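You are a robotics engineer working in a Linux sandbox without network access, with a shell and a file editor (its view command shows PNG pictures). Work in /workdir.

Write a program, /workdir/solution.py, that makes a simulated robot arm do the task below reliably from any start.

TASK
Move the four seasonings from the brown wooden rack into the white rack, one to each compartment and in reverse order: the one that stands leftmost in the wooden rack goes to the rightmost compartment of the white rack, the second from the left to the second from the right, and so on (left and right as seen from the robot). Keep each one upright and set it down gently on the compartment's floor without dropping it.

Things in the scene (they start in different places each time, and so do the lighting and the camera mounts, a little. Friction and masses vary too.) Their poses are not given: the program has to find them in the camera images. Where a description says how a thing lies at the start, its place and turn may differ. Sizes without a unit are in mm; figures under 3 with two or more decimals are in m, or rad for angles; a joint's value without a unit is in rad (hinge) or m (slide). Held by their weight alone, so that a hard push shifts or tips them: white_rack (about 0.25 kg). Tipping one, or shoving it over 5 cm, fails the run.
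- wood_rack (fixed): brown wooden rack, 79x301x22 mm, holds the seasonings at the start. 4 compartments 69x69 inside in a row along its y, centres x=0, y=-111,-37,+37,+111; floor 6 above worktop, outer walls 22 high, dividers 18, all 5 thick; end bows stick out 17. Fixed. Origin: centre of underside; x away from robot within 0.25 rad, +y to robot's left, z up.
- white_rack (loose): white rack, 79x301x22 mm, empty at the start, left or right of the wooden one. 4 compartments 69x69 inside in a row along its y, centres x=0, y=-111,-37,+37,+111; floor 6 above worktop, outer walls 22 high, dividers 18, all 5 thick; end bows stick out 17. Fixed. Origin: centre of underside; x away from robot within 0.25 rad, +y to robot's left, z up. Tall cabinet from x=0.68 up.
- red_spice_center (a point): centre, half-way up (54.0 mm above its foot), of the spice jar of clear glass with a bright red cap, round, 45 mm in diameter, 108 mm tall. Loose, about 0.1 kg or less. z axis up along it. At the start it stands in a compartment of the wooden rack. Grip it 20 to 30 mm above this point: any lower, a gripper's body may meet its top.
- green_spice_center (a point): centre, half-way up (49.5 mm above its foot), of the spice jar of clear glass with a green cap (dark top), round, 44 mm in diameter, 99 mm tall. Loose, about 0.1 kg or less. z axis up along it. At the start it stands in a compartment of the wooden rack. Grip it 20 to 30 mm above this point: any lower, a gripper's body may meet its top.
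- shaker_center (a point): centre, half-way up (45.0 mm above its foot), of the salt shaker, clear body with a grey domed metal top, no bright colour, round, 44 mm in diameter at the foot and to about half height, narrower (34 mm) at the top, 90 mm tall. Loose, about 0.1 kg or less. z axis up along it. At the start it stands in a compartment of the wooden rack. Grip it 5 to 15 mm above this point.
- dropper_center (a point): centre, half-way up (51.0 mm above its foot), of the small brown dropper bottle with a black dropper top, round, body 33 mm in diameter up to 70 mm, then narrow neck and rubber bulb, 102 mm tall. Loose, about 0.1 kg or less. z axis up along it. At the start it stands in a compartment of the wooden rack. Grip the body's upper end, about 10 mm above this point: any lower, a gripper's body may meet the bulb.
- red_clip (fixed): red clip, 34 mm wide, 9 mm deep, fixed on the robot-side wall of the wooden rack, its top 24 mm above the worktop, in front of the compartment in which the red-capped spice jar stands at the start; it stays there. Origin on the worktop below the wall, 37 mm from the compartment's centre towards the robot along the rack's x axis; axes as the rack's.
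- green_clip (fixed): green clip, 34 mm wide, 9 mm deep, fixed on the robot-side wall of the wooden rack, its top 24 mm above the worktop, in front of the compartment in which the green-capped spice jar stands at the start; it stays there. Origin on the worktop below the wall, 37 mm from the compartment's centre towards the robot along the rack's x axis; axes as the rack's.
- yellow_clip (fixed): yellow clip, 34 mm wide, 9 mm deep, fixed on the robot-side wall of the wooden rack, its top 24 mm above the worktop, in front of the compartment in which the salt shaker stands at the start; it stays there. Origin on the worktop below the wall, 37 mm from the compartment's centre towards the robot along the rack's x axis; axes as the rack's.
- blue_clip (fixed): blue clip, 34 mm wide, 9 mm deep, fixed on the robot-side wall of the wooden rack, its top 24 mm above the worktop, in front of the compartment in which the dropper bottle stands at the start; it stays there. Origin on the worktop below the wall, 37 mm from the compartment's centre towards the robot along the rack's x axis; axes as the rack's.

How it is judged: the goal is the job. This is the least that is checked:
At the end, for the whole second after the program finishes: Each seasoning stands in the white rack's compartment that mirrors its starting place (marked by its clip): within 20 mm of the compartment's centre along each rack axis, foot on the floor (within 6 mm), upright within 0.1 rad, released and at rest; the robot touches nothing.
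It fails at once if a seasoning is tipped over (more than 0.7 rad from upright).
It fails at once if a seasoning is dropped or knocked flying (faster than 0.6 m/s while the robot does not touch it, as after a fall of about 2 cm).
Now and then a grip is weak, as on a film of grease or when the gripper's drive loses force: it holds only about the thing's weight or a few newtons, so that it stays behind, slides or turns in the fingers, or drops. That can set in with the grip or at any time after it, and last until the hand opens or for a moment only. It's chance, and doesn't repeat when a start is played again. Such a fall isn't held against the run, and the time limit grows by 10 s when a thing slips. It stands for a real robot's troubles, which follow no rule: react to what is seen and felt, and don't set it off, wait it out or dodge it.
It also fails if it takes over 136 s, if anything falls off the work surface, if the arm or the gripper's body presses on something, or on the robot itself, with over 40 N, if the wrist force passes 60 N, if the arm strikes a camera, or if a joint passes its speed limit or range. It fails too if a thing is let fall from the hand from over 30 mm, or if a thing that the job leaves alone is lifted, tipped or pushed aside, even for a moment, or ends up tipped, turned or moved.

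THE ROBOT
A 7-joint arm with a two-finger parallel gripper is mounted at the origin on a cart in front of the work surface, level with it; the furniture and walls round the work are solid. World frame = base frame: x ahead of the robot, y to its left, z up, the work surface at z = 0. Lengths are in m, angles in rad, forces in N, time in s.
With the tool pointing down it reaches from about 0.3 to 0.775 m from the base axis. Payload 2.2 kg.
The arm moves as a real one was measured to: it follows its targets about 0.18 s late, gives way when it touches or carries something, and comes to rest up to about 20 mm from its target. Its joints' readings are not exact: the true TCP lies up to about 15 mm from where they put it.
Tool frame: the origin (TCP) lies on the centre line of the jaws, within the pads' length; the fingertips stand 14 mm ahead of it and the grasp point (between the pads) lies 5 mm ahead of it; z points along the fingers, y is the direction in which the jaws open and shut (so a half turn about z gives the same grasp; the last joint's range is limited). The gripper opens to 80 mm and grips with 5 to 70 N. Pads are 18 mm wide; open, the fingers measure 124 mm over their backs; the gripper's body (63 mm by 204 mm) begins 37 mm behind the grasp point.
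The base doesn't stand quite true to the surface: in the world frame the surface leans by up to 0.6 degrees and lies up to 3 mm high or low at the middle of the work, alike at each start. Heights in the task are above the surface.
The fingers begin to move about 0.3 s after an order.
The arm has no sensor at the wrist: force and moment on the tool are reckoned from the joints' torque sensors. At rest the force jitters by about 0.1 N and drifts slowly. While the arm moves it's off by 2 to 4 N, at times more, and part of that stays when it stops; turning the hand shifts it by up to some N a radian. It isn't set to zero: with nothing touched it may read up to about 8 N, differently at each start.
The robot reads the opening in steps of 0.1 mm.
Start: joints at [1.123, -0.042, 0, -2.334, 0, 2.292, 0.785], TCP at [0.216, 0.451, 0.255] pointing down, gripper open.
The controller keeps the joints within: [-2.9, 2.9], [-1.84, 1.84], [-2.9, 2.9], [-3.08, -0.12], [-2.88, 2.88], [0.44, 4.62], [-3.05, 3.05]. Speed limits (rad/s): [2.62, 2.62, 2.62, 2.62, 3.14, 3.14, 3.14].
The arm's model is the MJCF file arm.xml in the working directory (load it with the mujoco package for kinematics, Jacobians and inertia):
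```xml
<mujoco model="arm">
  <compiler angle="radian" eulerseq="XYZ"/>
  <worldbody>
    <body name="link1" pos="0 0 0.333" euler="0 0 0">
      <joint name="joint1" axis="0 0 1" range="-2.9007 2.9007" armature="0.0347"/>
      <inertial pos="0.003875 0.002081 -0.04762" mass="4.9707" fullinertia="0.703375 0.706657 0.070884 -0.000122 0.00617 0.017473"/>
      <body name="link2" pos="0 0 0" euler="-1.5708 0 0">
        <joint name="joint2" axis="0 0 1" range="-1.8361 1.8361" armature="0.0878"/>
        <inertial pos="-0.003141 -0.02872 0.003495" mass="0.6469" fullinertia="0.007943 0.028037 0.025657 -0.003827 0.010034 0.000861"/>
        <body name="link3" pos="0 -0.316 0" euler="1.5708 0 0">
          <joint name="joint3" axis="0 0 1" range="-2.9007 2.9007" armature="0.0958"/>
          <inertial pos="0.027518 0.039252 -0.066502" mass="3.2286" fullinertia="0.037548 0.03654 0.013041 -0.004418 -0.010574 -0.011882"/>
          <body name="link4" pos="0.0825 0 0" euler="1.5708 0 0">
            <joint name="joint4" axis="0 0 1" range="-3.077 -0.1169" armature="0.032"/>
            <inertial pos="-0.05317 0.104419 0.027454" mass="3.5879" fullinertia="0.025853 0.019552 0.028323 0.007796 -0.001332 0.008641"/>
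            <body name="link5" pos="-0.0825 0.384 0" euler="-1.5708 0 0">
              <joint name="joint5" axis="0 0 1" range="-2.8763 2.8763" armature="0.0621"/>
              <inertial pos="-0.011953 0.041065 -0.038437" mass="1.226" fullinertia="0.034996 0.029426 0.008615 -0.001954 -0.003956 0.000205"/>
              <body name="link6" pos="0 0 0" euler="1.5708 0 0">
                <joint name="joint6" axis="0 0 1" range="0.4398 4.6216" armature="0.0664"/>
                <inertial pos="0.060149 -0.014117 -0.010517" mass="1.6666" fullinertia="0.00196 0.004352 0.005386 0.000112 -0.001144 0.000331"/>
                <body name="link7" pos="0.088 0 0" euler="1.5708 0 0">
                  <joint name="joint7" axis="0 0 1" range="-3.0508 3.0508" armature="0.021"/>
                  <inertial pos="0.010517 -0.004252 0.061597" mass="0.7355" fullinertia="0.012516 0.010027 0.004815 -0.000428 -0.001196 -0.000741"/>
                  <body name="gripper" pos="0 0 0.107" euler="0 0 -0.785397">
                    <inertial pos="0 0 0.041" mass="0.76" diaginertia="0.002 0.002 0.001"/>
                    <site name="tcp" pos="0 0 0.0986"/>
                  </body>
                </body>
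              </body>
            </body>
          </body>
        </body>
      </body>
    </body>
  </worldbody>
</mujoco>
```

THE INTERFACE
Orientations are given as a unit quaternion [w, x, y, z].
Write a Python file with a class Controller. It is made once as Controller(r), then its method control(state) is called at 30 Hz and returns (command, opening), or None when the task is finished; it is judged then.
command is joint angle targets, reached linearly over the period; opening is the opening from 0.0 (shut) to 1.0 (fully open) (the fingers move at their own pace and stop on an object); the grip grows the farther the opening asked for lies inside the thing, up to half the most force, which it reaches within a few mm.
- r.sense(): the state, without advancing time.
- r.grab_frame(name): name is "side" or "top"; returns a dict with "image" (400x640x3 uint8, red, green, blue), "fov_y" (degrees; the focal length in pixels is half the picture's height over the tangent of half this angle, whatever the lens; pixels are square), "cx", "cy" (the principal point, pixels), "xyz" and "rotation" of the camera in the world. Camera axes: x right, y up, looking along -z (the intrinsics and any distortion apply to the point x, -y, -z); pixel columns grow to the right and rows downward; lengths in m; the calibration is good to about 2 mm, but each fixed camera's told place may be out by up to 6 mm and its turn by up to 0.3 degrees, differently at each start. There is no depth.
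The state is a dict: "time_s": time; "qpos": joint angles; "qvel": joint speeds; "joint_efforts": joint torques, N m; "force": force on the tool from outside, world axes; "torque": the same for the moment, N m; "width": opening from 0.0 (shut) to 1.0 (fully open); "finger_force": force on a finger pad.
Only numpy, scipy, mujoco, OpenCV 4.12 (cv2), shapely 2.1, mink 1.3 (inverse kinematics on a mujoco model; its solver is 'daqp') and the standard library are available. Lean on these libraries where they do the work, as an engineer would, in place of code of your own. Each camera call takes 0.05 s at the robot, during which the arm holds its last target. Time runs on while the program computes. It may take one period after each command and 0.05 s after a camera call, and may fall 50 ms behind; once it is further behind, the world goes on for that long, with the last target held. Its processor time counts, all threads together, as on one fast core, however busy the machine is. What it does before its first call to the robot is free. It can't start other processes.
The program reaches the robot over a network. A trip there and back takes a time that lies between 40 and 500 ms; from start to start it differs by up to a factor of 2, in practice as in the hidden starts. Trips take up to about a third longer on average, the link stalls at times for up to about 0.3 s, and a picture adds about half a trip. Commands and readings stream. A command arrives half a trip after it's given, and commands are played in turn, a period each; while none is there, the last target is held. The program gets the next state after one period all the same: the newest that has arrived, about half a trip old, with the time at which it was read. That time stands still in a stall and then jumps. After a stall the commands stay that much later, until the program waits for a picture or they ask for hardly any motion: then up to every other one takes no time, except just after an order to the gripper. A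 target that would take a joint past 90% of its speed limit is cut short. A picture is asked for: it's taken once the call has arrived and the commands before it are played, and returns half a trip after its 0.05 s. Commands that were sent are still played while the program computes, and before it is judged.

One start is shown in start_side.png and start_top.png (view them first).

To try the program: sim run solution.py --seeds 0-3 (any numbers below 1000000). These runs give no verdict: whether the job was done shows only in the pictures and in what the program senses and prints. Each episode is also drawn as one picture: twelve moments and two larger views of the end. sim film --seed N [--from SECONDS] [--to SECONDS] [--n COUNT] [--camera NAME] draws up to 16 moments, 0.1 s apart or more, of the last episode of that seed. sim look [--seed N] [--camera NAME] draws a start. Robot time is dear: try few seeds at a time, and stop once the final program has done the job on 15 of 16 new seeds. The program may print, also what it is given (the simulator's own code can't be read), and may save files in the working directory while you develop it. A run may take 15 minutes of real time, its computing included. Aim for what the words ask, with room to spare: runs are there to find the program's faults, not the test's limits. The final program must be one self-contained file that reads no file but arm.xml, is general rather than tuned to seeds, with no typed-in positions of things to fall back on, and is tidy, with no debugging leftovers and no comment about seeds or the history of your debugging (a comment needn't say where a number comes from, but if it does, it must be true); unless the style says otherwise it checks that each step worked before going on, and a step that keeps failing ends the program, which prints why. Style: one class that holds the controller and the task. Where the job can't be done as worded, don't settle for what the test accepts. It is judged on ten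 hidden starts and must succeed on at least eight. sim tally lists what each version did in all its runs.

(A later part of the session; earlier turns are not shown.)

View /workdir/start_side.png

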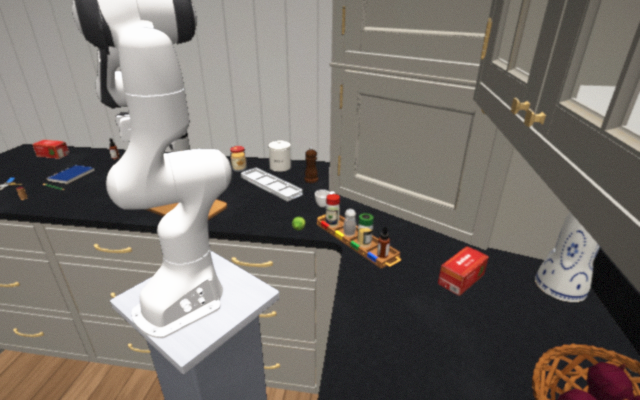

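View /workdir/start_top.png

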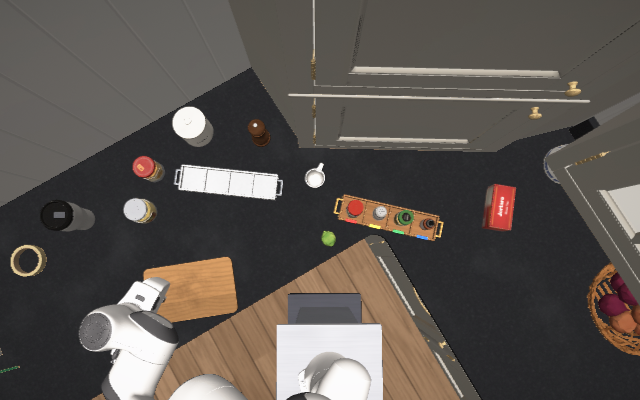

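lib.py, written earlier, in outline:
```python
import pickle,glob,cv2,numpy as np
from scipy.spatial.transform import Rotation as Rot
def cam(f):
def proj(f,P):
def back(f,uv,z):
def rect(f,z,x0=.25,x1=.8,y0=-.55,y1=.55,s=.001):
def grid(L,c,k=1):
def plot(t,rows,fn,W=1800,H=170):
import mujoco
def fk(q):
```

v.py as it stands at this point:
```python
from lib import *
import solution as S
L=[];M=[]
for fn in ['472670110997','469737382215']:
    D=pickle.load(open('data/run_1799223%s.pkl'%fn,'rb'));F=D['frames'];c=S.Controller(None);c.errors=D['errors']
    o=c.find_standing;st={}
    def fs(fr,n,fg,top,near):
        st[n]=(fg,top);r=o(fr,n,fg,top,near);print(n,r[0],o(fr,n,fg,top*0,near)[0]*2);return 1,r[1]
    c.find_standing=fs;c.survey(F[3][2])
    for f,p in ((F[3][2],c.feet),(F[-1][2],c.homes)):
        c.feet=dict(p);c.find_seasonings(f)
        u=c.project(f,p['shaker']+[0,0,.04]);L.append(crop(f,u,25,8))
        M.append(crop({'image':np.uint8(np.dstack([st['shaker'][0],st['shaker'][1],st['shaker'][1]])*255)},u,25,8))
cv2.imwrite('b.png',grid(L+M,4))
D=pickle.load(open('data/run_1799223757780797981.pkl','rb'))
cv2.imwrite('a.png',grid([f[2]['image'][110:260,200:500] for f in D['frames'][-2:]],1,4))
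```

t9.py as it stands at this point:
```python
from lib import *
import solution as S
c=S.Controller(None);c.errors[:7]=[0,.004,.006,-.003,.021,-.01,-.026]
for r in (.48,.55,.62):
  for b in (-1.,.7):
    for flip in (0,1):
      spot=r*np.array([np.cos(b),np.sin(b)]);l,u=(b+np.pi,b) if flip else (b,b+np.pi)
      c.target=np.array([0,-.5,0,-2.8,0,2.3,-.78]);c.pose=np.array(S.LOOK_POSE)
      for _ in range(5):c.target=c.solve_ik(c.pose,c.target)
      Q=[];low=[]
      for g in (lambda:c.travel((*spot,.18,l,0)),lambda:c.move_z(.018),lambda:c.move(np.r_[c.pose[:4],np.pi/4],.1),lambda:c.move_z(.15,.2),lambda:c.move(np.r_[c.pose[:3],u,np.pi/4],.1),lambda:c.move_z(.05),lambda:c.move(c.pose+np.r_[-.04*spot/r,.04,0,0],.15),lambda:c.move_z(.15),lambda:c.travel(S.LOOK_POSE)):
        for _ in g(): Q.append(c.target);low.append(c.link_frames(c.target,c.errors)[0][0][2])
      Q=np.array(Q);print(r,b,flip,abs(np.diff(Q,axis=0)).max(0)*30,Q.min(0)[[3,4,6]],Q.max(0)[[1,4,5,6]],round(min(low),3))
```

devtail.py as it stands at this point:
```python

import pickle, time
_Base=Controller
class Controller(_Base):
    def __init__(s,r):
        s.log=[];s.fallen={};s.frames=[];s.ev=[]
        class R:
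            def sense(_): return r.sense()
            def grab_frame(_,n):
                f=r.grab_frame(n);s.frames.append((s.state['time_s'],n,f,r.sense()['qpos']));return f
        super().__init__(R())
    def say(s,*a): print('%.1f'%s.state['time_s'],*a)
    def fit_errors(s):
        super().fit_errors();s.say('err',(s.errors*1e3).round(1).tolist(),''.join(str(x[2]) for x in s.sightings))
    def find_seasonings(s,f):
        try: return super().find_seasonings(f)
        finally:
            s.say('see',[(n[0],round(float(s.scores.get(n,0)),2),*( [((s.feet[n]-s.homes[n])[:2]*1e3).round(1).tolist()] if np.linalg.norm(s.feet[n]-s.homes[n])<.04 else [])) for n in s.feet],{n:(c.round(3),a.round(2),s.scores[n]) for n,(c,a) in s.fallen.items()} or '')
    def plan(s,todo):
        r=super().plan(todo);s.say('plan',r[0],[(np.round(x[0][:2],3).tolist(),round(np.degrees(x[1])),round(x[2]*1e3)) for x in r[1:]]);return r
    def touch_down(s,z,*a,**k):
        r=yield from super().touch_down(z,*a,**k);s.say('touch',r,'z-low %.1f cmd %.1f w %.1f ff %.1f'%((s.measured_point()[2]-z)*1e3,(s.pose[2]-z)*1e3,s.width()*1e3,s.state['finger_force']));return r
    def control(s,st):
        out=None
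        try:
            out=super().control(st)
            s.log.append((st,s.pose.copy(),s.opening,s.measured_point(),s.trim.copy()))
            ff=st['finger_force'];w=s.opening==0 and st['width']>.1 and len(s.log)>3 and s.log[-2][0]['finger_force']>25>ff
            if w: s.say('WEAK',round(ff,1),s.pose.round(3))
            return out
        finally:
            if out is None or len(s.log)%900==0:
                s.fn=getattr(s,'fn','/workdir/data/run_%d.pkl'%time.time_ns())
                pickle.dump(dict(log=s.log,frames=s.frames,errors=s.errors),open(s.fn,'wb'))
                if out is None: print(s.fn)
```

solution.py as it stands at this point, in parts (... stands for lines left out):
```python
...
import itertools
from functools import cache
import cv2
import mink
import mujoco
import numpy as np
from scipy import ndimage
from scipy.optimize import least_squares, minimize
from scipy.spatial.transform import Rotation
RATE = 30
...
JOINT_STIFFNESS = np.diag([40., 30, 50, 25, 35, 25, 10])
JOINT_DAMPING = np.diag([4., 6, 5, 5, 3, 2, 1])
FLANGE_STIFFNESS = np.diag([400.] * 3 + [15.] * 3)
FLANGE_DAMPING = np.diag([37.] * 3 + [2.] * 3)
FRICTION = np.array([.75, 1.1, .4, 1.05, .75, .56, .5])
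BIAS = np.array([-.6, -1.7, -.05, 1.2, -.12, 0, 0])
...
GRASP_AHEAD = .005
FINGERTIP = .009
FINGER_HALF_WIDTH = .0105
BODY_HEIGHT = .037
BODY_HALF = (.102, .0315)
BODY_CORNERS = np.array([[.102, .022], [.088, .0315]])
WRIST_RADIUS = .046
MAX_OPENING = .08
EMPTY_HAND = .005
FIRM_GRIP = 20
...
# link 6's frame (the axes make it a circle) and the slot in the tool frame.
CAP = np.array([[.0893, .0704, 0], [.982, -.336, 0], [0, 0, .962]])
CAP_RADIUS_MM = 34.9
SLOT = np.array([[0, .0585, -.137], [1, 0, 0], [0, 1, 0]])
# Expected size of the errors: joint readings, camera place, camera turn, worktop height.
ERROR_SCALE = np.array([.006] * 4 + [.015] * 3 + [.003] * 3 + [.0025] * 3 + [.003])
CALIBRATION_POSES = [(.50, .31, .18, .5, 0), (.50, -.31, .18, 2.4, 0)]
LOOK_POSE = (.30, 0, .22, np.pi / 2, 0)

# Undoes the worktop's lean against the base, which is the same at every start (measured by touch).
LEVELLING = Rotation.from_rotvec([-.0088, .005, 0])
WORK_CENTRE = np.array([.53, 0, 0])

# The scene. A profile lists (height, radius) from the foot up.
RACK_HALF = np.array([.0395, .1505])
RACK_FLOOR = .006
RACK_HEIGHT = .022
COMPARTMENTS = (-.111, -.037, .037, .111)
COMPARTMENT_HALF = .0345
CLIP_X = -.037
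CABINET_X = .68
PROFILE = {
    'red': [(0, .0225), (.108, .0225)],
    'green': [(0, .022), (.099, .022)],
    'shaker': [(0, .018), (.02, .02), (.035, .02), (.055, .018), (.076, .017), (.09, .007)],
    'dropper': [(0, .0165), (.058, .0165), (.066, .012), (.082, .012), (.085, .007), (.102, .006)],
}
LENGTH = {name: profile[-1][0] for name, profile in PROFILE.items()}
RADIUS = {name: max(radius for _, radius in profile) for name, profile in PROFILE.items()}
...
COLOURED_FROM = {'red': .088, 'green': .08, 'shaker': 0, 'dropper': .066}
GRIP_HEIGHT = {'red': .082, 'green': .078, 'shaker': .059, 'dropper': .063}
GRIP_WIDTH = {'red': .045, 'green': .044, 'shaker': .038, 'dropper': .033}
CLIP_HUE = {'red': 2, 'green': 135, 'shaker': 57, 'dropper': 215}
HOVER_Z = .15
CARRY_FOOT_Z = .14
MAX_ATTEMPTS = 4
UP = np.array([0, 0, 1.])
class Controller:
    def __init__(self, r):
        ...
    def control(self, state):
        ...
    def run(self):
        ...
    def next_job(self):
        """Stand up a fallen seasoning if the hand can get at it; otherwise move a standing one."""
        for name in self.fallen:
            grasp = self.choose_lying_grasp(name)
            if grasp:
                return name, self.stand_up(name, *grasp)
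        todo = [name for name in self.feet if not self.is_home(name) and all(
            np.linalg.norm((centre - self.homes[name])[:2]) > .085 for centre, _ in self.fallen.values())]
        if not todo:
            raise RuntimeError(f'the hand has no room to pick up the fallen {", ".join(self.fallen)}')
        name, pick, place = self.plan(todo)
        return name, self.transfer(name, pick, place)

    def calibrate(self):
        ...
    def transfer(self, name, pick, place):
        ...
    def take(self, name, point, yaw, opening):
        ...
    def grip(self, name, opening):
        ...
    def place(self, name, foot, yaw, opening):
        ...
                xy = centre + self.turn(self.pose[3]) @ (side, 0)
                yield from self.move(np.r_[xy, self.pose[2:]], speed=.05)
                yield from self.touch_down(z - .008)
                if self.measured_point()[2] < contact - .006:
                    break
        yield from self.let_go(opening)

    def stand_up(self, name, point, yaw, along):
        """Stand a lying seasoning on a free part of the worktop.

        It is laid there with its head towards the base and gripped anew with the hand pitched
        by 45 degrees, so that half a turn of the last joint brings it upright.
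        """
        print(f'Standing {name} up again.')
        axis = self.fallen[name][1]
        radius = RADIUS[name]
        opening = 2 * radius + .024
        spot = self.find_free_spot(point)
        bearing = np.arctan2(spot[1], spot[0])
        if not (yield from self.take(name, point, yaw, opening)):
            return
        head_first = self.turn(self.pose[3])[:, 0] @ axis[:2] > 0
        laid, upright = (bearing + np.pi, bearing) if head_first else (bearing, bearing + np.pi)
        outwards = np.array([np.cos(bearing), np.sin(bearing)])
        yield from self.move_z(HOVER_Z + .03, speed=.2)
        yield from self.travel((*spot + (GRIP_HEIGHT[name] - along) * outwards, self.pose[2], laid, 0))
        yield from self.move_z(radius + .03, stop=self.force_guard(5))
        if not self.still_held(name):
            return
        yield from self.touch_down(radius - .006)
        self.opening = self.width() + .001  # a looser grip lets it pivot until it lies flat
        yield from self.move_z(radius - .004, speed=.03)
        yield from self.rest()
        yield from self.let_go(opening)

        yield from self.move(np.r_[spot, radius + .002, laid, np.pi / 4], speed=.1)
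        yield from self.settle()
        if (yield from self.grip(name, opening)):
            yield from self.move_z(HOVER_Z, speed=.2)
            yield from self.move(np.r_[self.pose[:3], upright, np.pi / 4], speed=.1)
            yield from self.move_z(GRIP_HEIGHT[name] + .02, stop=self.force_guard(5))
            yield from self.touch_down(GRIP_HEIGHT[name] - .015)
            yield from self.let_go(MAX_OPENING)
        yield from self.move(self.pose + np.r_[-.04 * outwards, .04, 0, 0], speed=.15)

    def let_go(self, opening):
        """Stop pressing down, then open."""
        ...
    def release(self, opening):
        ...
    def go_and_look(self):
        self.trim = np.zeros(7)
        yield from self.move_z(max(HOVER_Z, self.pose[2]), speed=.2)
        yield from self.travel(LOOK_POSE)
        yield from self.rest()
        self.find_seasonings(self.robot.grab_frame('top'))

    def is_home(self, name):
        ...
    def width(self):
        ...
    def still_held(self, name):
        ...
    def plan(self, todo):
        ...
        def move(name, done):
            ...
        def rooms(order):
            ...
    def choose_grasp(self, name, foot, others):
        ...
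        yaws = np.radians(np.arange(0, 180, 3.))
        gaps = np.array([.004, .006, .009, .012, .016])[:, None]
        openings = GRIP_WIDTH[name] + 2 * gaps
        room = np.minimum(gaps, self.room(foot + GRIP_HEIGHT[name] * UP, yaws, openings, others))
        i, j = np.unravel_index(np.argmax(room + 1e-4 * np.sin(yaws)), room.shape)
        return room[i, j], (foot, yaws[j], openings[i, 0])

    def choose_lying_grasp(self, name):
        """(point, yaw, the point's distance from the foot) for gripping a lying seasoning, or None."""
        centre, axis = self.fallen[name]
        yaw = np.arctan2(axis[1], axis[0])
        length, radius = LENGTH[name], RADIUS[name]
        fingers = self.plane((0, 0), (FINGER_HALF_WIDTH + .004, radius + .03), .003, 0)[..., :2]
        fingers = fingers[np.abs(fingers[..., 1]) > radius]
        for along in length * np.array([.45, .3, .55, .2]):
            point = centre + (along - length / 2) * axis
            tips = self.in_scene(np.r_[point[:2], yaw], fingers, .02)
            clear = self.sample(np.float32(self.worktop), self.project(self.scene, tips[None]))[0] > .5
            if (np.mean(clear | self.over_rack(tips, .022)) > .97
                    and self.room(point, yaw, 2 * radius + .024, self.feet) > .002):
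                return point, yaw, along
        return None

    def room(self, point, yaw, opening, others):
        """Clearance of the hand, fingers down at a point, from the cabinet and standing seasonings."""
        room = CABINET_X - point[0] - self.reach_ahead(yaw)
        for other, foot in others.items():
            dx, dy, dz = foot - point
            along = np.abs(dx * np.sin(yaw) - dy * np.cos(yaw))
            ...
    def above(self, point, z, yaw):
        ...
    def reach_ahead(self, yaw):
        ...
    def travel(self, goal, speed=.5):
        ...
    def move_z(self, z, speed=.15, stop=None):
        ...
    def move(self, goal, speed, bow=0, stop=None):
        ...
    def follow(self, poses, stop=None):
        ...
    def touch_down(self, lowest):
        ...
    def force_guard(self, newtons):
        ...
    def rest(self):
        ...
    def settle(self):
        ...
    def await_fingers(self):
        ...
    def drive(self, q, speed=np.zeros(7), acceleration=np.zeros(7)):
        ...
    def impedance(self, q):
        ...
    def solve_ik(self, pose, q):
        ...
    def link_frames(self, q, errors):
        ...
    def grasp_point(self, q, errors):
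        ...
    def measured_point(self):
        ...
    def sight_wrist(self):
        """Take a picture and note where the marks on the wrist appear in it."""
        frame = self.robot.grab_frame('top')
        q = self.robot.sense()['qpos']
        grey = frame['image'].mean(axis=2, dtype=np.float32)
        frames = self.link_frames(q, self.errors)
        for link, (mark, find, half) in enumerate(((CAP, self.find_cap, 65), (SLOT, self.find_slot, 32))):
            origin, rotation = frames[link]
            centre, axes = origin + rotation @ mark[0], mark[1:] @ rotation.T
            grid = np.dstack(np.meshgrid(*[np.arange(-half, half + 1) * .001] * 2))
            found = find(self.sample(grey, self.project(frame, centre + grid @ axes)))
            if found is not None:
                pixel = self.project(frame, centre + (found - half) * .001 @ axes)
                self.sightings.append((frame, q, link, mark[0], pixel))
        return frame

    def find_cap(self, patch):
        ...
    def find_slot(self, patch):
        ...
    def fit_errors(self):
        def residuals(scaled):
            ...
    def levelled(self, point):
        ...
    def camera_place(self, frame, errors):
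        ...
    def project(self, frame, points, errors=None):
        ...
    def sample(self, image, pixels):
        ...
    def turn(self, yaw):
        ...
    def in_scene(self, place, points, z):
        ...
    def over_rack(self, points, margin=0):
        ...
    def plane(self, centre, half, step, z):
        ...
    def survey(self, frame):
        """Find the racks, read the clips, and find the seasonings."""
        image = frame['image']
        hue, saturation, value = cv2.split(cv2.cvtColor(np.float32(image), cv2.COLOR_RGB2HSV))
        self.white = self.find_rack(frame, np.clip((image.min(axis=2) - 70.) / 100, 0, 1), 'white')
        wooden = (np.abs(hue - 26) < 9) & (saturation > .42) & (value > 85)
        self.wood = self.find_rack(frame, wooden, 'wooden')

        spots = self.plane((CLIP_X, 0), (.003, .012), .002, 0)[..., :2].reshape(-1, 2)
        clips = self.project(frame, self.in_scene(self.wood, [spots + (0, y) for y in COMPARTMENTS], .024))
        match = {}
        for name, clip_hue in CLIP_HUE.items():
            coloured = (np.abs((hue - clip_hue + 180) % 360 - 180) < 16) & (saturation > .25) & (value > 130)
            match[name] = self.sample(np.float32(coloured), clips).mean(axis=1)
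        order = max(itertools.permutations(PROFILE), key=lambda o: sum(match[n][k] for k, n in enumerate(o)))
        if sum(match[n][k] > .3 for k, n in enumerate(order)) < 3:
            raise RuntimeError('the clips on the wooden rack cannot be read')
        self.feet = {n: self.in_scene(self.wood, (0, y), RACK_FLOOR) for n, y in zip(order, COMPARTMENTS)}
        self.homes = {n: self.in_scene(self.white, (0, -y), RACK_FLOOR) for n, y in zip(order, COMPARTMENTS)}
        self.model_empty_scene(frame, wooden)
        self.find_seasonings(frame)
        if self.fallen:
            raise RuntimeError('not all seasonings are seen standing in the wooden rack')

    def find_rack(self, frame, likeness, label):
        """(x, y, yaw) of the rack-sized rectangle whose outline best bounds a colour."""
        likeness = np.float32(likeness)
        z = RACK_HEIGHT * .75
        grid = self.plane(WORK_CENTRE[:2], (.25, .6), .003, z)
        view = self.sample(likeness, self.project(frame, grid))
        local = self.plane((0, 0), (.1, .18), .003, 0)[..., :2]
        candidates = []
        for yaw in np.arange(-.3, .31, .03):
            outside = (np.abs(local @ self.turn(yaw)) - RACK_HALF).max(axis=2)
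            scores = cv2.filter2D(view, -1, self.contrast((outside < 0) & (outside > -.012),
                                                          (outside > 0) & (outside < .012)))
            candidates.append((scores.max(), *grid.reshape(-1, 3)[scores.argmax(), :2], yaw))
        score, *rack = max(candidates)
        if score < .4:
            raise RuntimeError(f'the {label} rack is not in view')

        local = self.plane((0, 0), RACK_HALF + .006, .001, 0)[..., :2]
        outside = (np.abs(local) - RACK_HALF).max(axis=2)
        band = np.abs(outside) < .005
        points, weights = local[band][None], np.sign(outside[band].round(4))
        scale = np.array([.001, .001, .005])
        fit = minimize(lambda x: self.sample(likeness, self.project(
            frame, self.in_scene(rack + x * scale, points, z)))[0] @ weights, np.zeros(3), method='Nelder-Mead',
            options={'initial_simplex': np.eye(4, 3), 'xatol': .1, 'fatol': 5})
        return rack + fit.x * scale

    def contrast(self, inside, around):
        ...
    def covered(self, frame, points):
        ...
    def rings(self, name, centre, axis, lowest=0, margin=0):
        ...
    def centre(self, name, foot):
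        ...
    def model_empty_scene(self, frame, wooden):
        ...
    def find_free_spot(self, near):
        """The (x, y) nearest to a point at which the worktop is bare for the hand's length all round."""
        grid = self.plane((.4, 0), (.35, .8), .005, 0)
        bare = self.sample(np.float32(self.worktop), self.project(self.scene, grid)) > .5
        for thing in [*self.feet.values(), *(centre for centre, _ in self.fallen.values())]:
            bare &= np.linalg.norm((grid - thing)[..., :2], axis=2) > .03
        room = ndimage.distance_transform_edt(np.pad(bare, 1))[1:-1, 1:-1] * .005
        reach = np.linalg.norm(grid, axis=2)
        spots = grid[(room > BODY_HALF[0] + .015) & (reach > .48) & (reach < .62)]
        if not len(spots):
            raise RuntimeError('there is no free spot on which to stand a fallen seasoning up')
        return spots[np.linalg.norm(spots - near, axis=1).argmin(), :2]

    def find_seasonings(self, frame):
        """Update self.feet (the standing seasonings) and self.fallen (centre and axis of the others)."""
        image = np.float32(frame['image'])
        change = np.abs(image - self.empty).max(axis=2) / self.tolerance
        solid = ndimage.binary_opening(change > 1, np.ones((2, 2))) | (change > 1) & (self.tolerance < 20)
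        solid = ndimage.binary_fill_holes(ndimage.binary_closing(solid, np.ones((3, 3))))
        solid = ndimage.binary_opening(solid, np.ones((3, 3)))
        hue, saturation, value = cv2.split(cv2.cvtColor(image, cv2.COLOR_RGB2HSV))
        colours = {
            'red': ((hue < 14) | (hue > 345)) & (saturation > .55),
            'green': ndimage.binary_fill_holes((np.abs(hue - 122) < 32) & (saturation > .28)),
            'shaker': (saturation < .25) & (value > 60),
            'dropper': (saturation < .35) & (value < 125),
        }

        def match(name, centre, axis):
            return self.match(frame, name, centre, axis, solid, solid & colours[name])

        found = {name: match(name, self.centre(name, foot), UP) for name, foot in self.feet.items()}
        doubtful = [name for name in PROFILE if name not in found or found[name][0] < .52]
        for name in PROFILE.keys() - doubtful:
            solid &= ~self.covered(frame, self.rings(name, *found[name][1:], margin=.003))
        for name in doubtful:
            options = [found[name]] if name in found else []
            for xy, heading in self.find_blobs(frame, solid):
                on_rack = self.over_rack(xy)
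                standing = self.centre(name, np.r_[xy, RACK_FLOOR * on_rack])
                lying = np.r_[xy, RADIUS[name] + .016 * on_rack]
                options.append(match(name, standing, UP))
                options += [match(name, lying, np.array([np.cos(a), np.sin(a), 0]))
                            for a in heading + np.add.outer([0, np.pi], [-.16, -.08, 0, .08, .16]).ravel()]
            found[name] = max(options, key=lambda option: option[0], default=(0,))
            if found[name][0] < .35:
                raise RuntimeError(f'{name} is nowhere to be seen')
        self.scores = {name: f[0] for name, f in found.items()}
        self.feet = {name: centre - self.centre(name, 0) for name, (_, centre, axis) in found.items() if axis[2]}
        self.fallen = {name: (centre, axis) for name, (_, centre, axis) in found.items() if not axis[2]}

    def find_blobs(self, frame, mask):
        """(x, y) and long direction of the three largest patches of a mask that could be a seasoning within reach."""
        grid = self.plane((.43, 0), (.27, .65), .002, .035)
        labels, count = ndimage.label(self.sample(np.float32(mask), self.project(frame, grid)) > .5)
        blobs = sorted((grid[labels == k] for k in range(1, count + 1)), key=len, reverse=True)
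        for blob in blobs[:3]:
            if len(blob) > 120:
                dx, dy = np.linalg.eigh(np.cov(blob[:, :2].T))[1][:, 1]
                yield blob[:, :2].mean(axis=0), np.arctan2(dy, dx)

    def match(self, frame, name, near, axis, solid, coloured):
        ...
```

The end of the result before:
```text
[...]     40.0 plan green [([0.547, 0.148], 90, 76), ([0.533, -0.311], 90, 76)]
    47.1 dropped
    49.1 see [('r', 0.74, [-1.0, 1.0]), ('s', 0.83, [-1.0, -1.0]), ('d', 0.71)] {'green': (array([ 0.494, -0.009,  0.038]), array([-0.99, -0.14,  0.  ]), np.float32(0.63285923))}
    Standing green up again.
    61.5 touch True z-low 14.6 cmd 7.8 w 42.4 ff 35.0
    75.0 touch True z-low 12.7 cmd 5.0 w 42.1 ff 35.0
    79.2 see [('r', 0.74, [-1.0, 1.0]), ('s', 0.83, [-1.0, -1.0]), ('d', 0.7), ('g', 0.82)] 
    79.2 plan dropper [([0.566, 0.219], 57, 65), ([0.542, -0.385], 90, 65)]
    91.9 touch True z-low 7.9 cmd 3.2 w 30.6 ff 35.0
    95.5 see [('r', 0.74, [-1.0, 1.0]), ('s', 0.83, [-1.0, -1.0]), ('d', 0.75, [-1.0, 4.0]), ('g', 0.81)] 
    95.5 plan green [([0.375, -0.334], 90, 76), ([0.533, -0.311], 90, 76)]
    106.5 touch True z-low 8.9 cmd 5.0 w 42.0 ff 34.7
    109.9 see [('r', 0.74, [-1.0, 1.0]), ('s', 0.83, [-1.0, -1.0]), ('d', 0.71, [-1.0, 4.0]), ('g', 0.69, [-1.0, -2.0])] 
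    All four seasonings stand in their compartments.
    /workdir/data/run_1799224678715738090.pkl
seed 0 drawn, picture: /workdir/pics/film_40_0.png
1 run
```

```bash
cd /workdir; cat > v.py <<'E'
from lib import *
L=[]
for fn in ['676656378080','669802562613']:
    F=pickle.load(open('data/run_1799224%s.pkl'%fn,'rb'))['frames']
    L+=[f[2]['image'][120:330,160:500] for f in F[-2:]]
cv2.imwrite('a.png',grid(L,2,2.8))
E
python v.py
```

View /workdir/a.png

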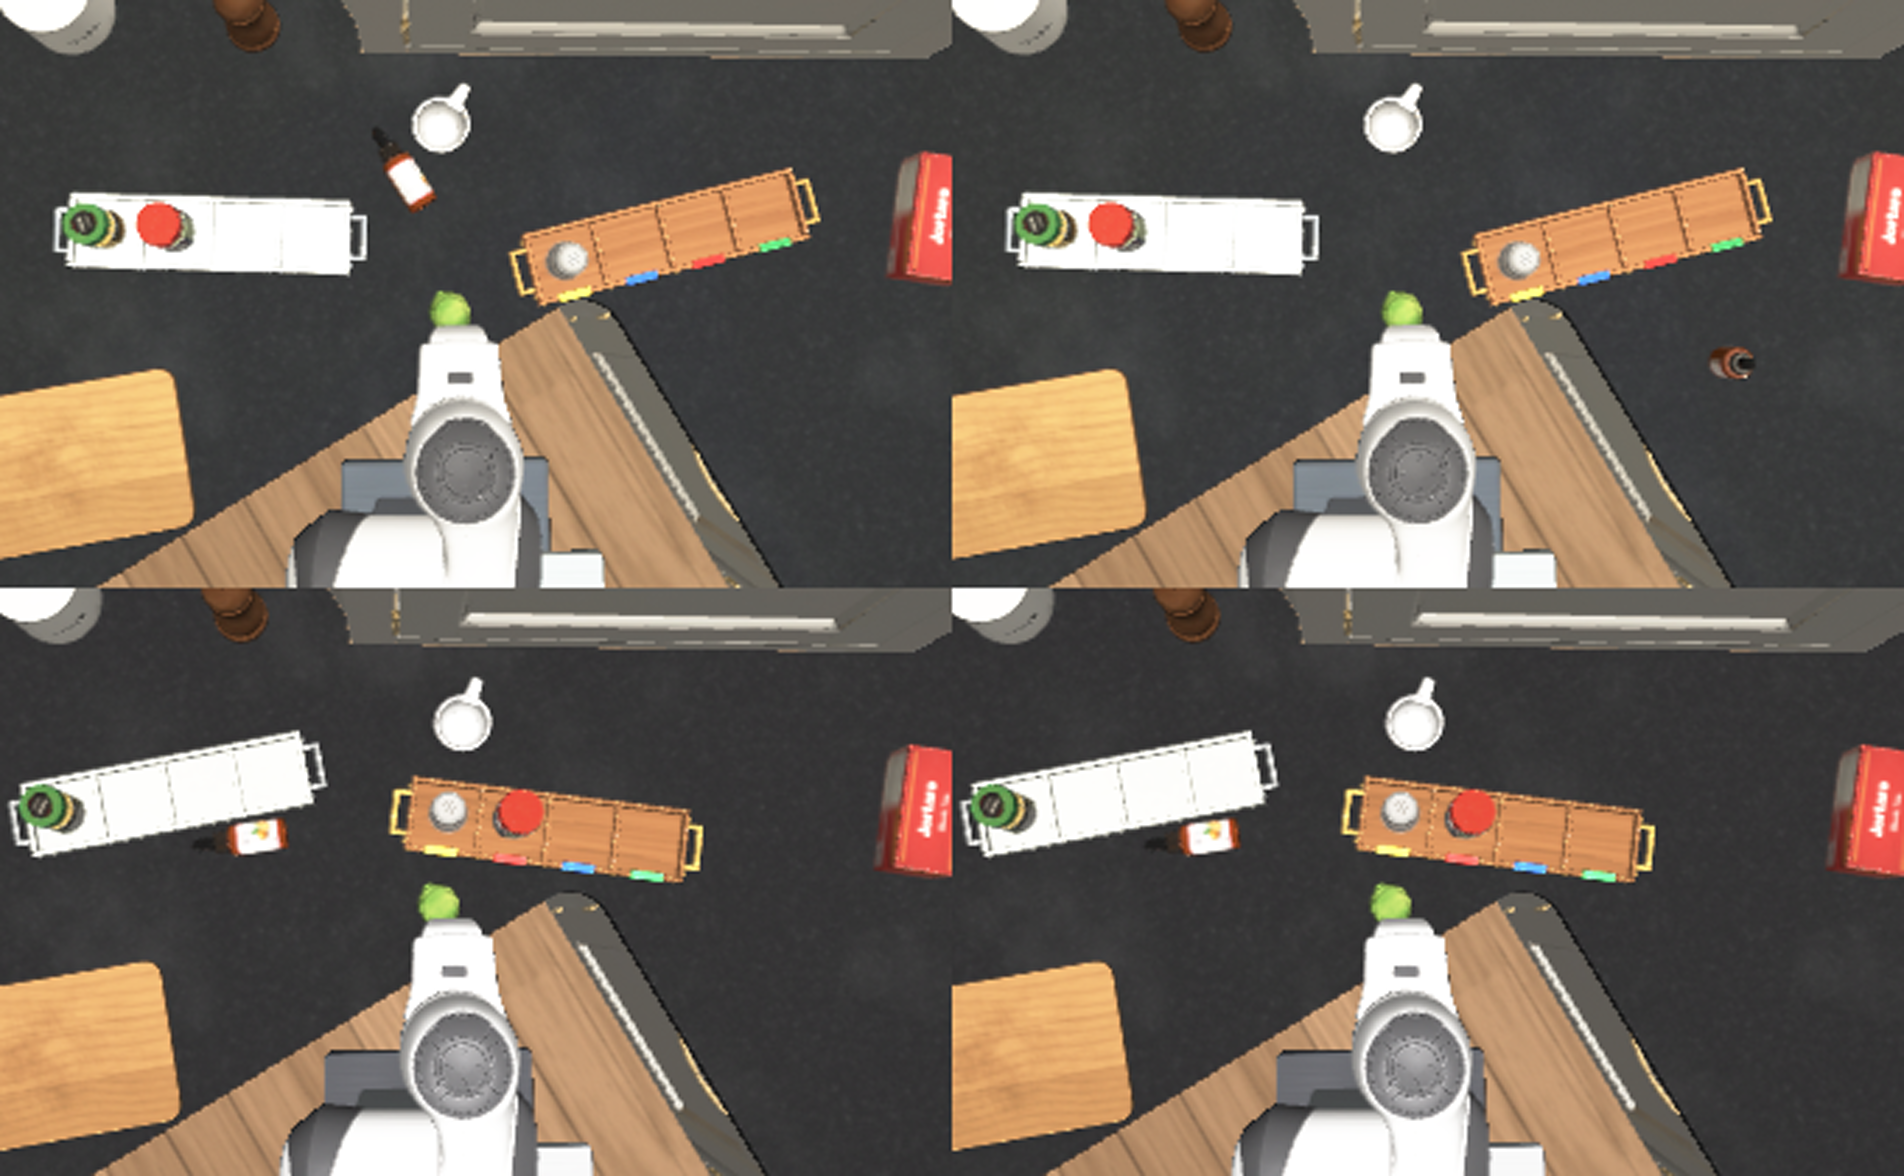

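```bash
cd /workdir; python - <<'E'
s=open('solution.py').read()
def R(a,b):
    global s
    assert a in s,a
    s=s.replace(a,b)
def F(name,nxt,new):
    global s
    a=s.index('    def %s('%name);b=s.index(nxt,a+10) if nxt else len(s);s=s[:a]+new+s[b:]
F('choose_lying_grasp','    def room','''    def choose_lying_grasp(self, name):
        """(point, yaw, opening, the point's distance from the foot) for a lying seasoning, or None."""
        centre, axis = self.fallen[name]
        yaw = np.arctan2(axis[1], axis[0])
        for gap, share in itertools.product((.012, .006, .003), (.45, .55, .3, .15)):
            along, opening = share * LENGTH[name], 2 * (RADIUS[name] + gap)
            point = centre + (along - LENGTH[name] / 2) * axis
            swept = self.plane((0, 0), (FINGER_HALF_WIDTH, opening / 2 + .01), .002, 0)[..., :2]
            swept = self.in_scene(np.r_[point[:2], yaw], swept[np.abs(swept[..., 1]) > RADIUS[name]], .015)
            clear = self.sample(np.float32(self.worktop), self.project(self.scene, swept[None]))[0] > .25
            if point[2] - FINGERTIP > RACK_HEIGHT:
                clear |= self.over_rack(swept, .022)
            if clear.mean() > .95 and self.room(point, yaw, opening, self.feet) > .002:
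                return point, yaw, opening, along
        return None

''')
R("def stand_up(self, name, point, yaw, along)","def stand_up(self, name, point, yaw, opening, along)")
R("""        opening = 2 * radius + .024
        spot =""","""        spot =""")
R("""        head_first =""","""        opening = 2 * radius + .024
        head_first =""")
R("(reach > .48) & (reach < .62)","(reach > .56) & (reach < .66)")
R("""            yield from self.let_go(MAX_OPENING)
        yield from self.move(self.pose + np.r_[-.04 * outwards, .04, 0, 0], speed=.15)
""","""            yield from self.let_go(MAX_OPENING)
            self.feet[name] = np.r_[spot, 0]
        yield from self.move(self.pose + np.r_[-.03 * outwards, .04, 0, 0], speed=.15)
        yield from self.move(np.r_[self.pose[:2], HOVER_Z + .03, self.pose[3], 0], speed=.2)
""")
R("            yield from self.move_z(HOVER_Z, speed=.2)\n            yield from self.move(np.r_[self.pose[:3], upright","            yield from self.move_z(.13, speed=.2)\n            yield from self.move(np.r_[self.pose[:3], upright")
open('solution.py','w').write(s)
t=open('t9.py').read().replace('(.48,.55,.62)','(.56,.66)').replace('c.move_z(.15,.2)','c.move_z(.13,.2)').replace('-.04*spot','-.03*spot').replace('c.move_z(.15)','c.move(np.r_[c.pose[:2],.18,c.pose[3],0],.2)');open('t9.py','w').write(t)
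E
python t9.py; cat > t10.py <<'E'
from lib import *
import solution as S,sys
L=[]
for fn in ['676656378080','669802562613']:
    D=pickle.load(open('data/run_1799224%s.pkl'%fn,'rb'));F=D['frames'];c=S.Controller(None);c.errors=D['errors'];c.survey(F[3][2]);o=c.match
    for k in (-2,-1):
        A=[]
        def mm(*a):
            r=o(*a)
            if a[1]=='dropper':A.append((r,a[4].copy(),a[5]))
            return r
        c.match=mm
        try:c.find_seasonings(F[k][2]);print([c.choose_lying_grasp(n) for n in c.fallen],c.find_free_spot(c.homes['red']))
        except RuntimeError as e:print(e)
        r,a,b=max(A,key=lambda x:x[0][0]);print(r,[round(float(x[0][0]),2) for x in A if x[0][2][2]]);u=c.project(F[k][2],r[1])
        L+=[crop(F[k][2],u,25,8),crop({'image':np.uint8(np.dstack([a,b,b])*255)},u,25,8)]
cv2.imwrite('a.png',grid(L,4))
E
python t10.py
```

View /workdir/a.png

```text
0.56 -1.0 0 [1.237 1.055 0.002 0.967 0.098 1.676 1.809] [-2.98  -0.031 -2.344] [ 0.816 -0.005  3.985  0.82 ] 0.105
0.56 -1.0 1 [1.225 1.1   0.002 1.067 0.098 1.676 1.777] [-2.979 -0.031 -2.342] [ 0.816 -0.005  3.985  0.821] 0.105
0.56 0.7 0 [0.919 1.062 0.001 1.033 0.032 1.681 1.879] [-2.978 -0.024 -2.335] [ 0.799 -0.006  3.997  0.813] 0.105
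0.56 0.7 1 [0.95  1.028 0.    0.943 0.032 1.681 1.961] [-2.978 -0.024 -2.334] [ 0.799 -0.006  3.997  0.813] 0.105
0.66 -1.0 0 [1.126 1.122 0.001 1.23  0.076 1.571 1.603] [-2.978 -0.029 -2.341] [ 0.902 -0.005  3.753  0.82 ] 0.105
0.66 -1.0 1 [1.081 1.122 0.001 1.292 0.076 1.571 1.529] [-2.978 -0.029 -2.339] [ 0.902 -0.005  3.753  0.82 ] 0.105
0.66 0.7 0 [0.862 1.184 0.001 1.371 0.017 1.574 1.697] [-2.978 -0.023 -2.334] [ 0.882 -0.006  3.764  0.812] 0.105
0.66 0.7 1 [0.87  1.139 0.001 1.255 0.017 1.574 1.731] [-2.978 -0.023 -2.332] [ 0.882 -0.006  3.764  0.812] 0.105
[(array([0.564, 0.049, 0.017]), np.float64(0.5705963155192602), 0.057, 0.045899999999999996)] [ 0.325 -0.46 ]
(np.float32(0.73384833), array([0.569, 0.052, 0.017]), array([0.842, 0.54 , 0.   ])) [0.0, 0.22, 0.38, 0.19]
[] [ 0.325 -0.46 ]
(np.float32(0.3730357), array([0.512, 0.377, 0.057]), array([0., 0., 1.])) [0.1, 0.14, 0.37]
[None] [ 0.325 -0.46 ]
(np.float32(0.5927718), array([0.485, 0.212, 0.017]), array([-0.13 ,  0.991,  0.   ])) [0.0, 0.29, 0.39, 0.22]
[None] [ 0.325 -0.46 ]
(np.float32(0.6158055), array([0.485, 0.212, 0.017]), array([-0.143,  0.99 ,  0.   ])) [0.31, 0.22, 0.15]
```

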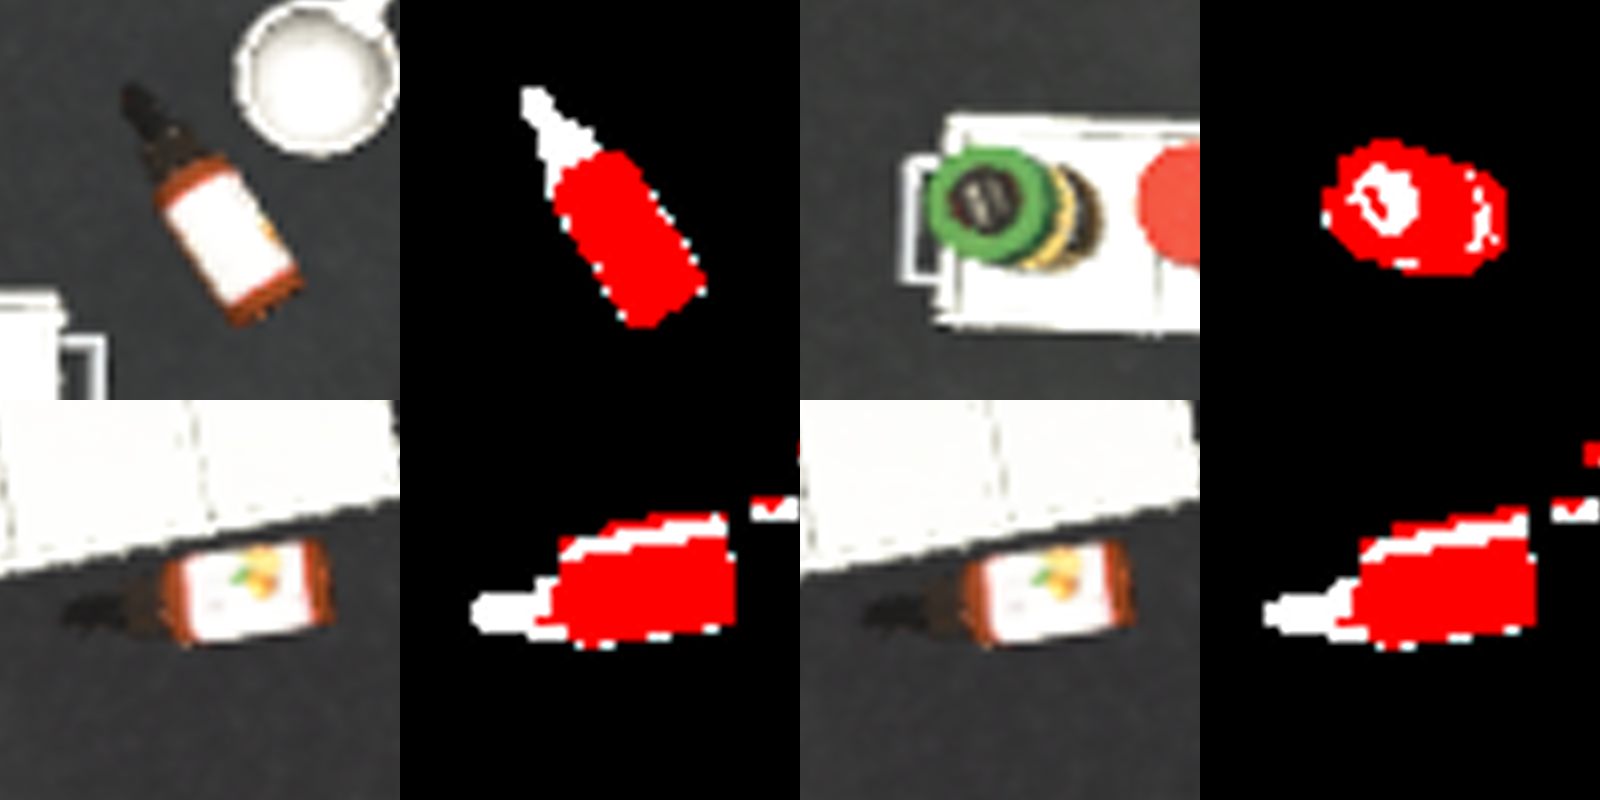

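```bash
cd /workdir; python - <<'E'
s=open('solution.py').read()
def R(a,b):
    global s
    assert a in s,a
    s=s.replace(a,b)
R("(.30, 0, .22, np.pi / 2, 0)","(.30, 0, .25, np.pi / 2, 0)")
R("""        self.find_seasonings(self.robot.grab_frame('top'))
""","""        frame = self.robot.grab_frame('top')
        self.white = self.fit_rack(frame, self.whiteness(frame), self.white)
        self.find_seasonings(frame)

    def home(self, name):
        \"\"\"The middle of the floor of the white compartment that mirrors the seasoning's clip.\"\"\"
        return self.in_scene(self.white, (0, -self.start_y[name]), RACK_FLOOR)
""")
R("""        self.feet = {n: self.in_scene(self.wood, (0, y), RACK_FLOOR) for n, y in zip(order, COMPARTMENTS)}
        self.homes = {n: self.in_scene(self.white, (0, -y), RACK_FLOOR) for n, y in zip(order, COMPARTMENTS)}
""","""        self.start_y = dict(zip(order, COMPARTMENTS))
        self.feet = {name: self.in_scene(self.wood, (0, y), RACK_FLOOR) for name, y in self.start_y.items()}
""")
import re
s=re.sub(r"self\.homes\[(\w+)\]",r"self.home(\1)",s)
R("np.clip((image.min(axis=2) - 70.) / 100, 0, 1), 'white')","self.whiteness(frame), 'white')")
R("""        image = frame['image']
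        hue, saturation, value = cv2.split(cv2.cvtColor(np.float32(image), cv2""","""        hue, saturation, value = cv2.split(cv2.cvtColor(np.float32(frame['image']), cv2""")
R("self.find_rack(frame, wooden,","self.find_rack(frame, np.float32(wooden),")
R("""        likeness = np.float32(likeness)
        z = RACK_HEIGHT * .75
""","")
R("(.25, .6), .003, z)","(.25, .6), .003, RACK_OUTLINE_Z)")
R("points, z)))[0]","points, RACK_OUTLINE_Z)))[0]")
R("RACK_HEIGHT = .022\n","RACK_HEIGHT = .022\nRACK_OUTLINE_Z = .0165\n")
R("""is not in view')

        local""","""is not in view')
        return self.fit_rack(frame, likeness, np.array(rack))

    def fit_rack(self, frame, likeness, rack):
        \"\"\"Refine a rack's (x, y, yaw).\"\"\"
        local""")
R("    def find_rack(","""    def whiteness(self, frame):
        return np.clip((np.float32(frame['image']).min(axis=2) - 70) / 100, 0, 1)

    def find_rack(""")
R("""        for name in PROFILE.keys() - doubtful:
            solid &= ~self.covered(frame, self.rings(name, *found[name][1:], margin=.003))
""","""        for name in PROFILE.keys() - doubtful:
            account_for(name)
""")
R("""        found = {name: match""","""        def account_for(name):
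            solid[self.covered(frame, self.rings(name, *found[name][1:], margin=.003))] = False

        found = {name: match""")
R("""is nowhere to be seen')
""","""is nowhere to be seen')
            account_for(name)
""")
R("three largest","five largest");R("blobs[:3]","blobs[:5]")
open('solution.py','w').write(s)
d=open('devtail.py').read();d=re.sub(r"s\.homes\[n\]","s.home(n)",d).replace("s.say('see',","s.say('see',(s.white*1e3).round(1).tolist(),");open('devtail.py','w').write(d)
E
cat > t10.py <<'E'
from lib import *
import solution as S,sys
D=pickle.load(open('data/run_1799224676656378080.pkl','rb'));F=D['frames'];c=S.Controller(None);c.errors=D['errors'];c.survey(F[3][2]);o=c.match
A=[]
def mm(*a):
    r=o(*a)
    if a[1]=='dropper':A.append((r,a[4].copy(),a[5]))
    return r
c.match=mm
for n in('red','green'):c.feet[n]=c.home(n)
c.feet['dropper']=np.array([.355,-.355,0]);f=F[-1][2]
try:c.find_seasonings(f)
except RuntimeError as e:print(e)
r,a,b=A[0];print(r,c.scores);u=c.project(f,r[1])
cv2.imwrite('a.png',grid([crop(f,u,25,8),crop({'image':np.uint8(np.dstack([a,b,b])*255)},u,25,8)],2))
for fn in sorted(glob.glob('data/run_17992234*')):
    D=pickle.load(open(fn,'rb'));F=D['frames'];c=S.Controller(None);c.errors=D['errors'];c.survey(F[3][2]);w=c.white
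    print([((c.fit_rack(x[2],c.whiteness(x[2]),w)-w)*1e3).round(1).tolist() for x in F[4:]])
E
python t10.py
```

View /workdir/a.png

```text
(np.float32(0.72185683), array([ 0.352, -0.348,  0.051]), array([0., 0., 1.])) {'green': np.float32(0.75482124), 'red': np.float32(0.7662788), 'dropper': np.float32(0.72185683), 'shaker': np.float32(0.8166391)}
[[-0.4, -1.7, -0.1], [-0.4, -1.7, -0.1], [-0.4, -1.8, -0.4], [-0.4, -1.6, -0.4]]
[[-0.4, -2.1, 0.3], [-0.4, -2.0, 0.2], [-0.4, -2.1, 0.2], [-0.4, -2.2, 0.1]]
[[0.1, -0.0, -0.1], [0.2, 0.2, 0.8], [0.2, 0.2, 0.5]]
[[0.0, -0.2, -0.6], [-0.1, 0.1, -0.6], [-0.1, 0.1, -0.6], [-0.1, -0.1, -0.7]]
```

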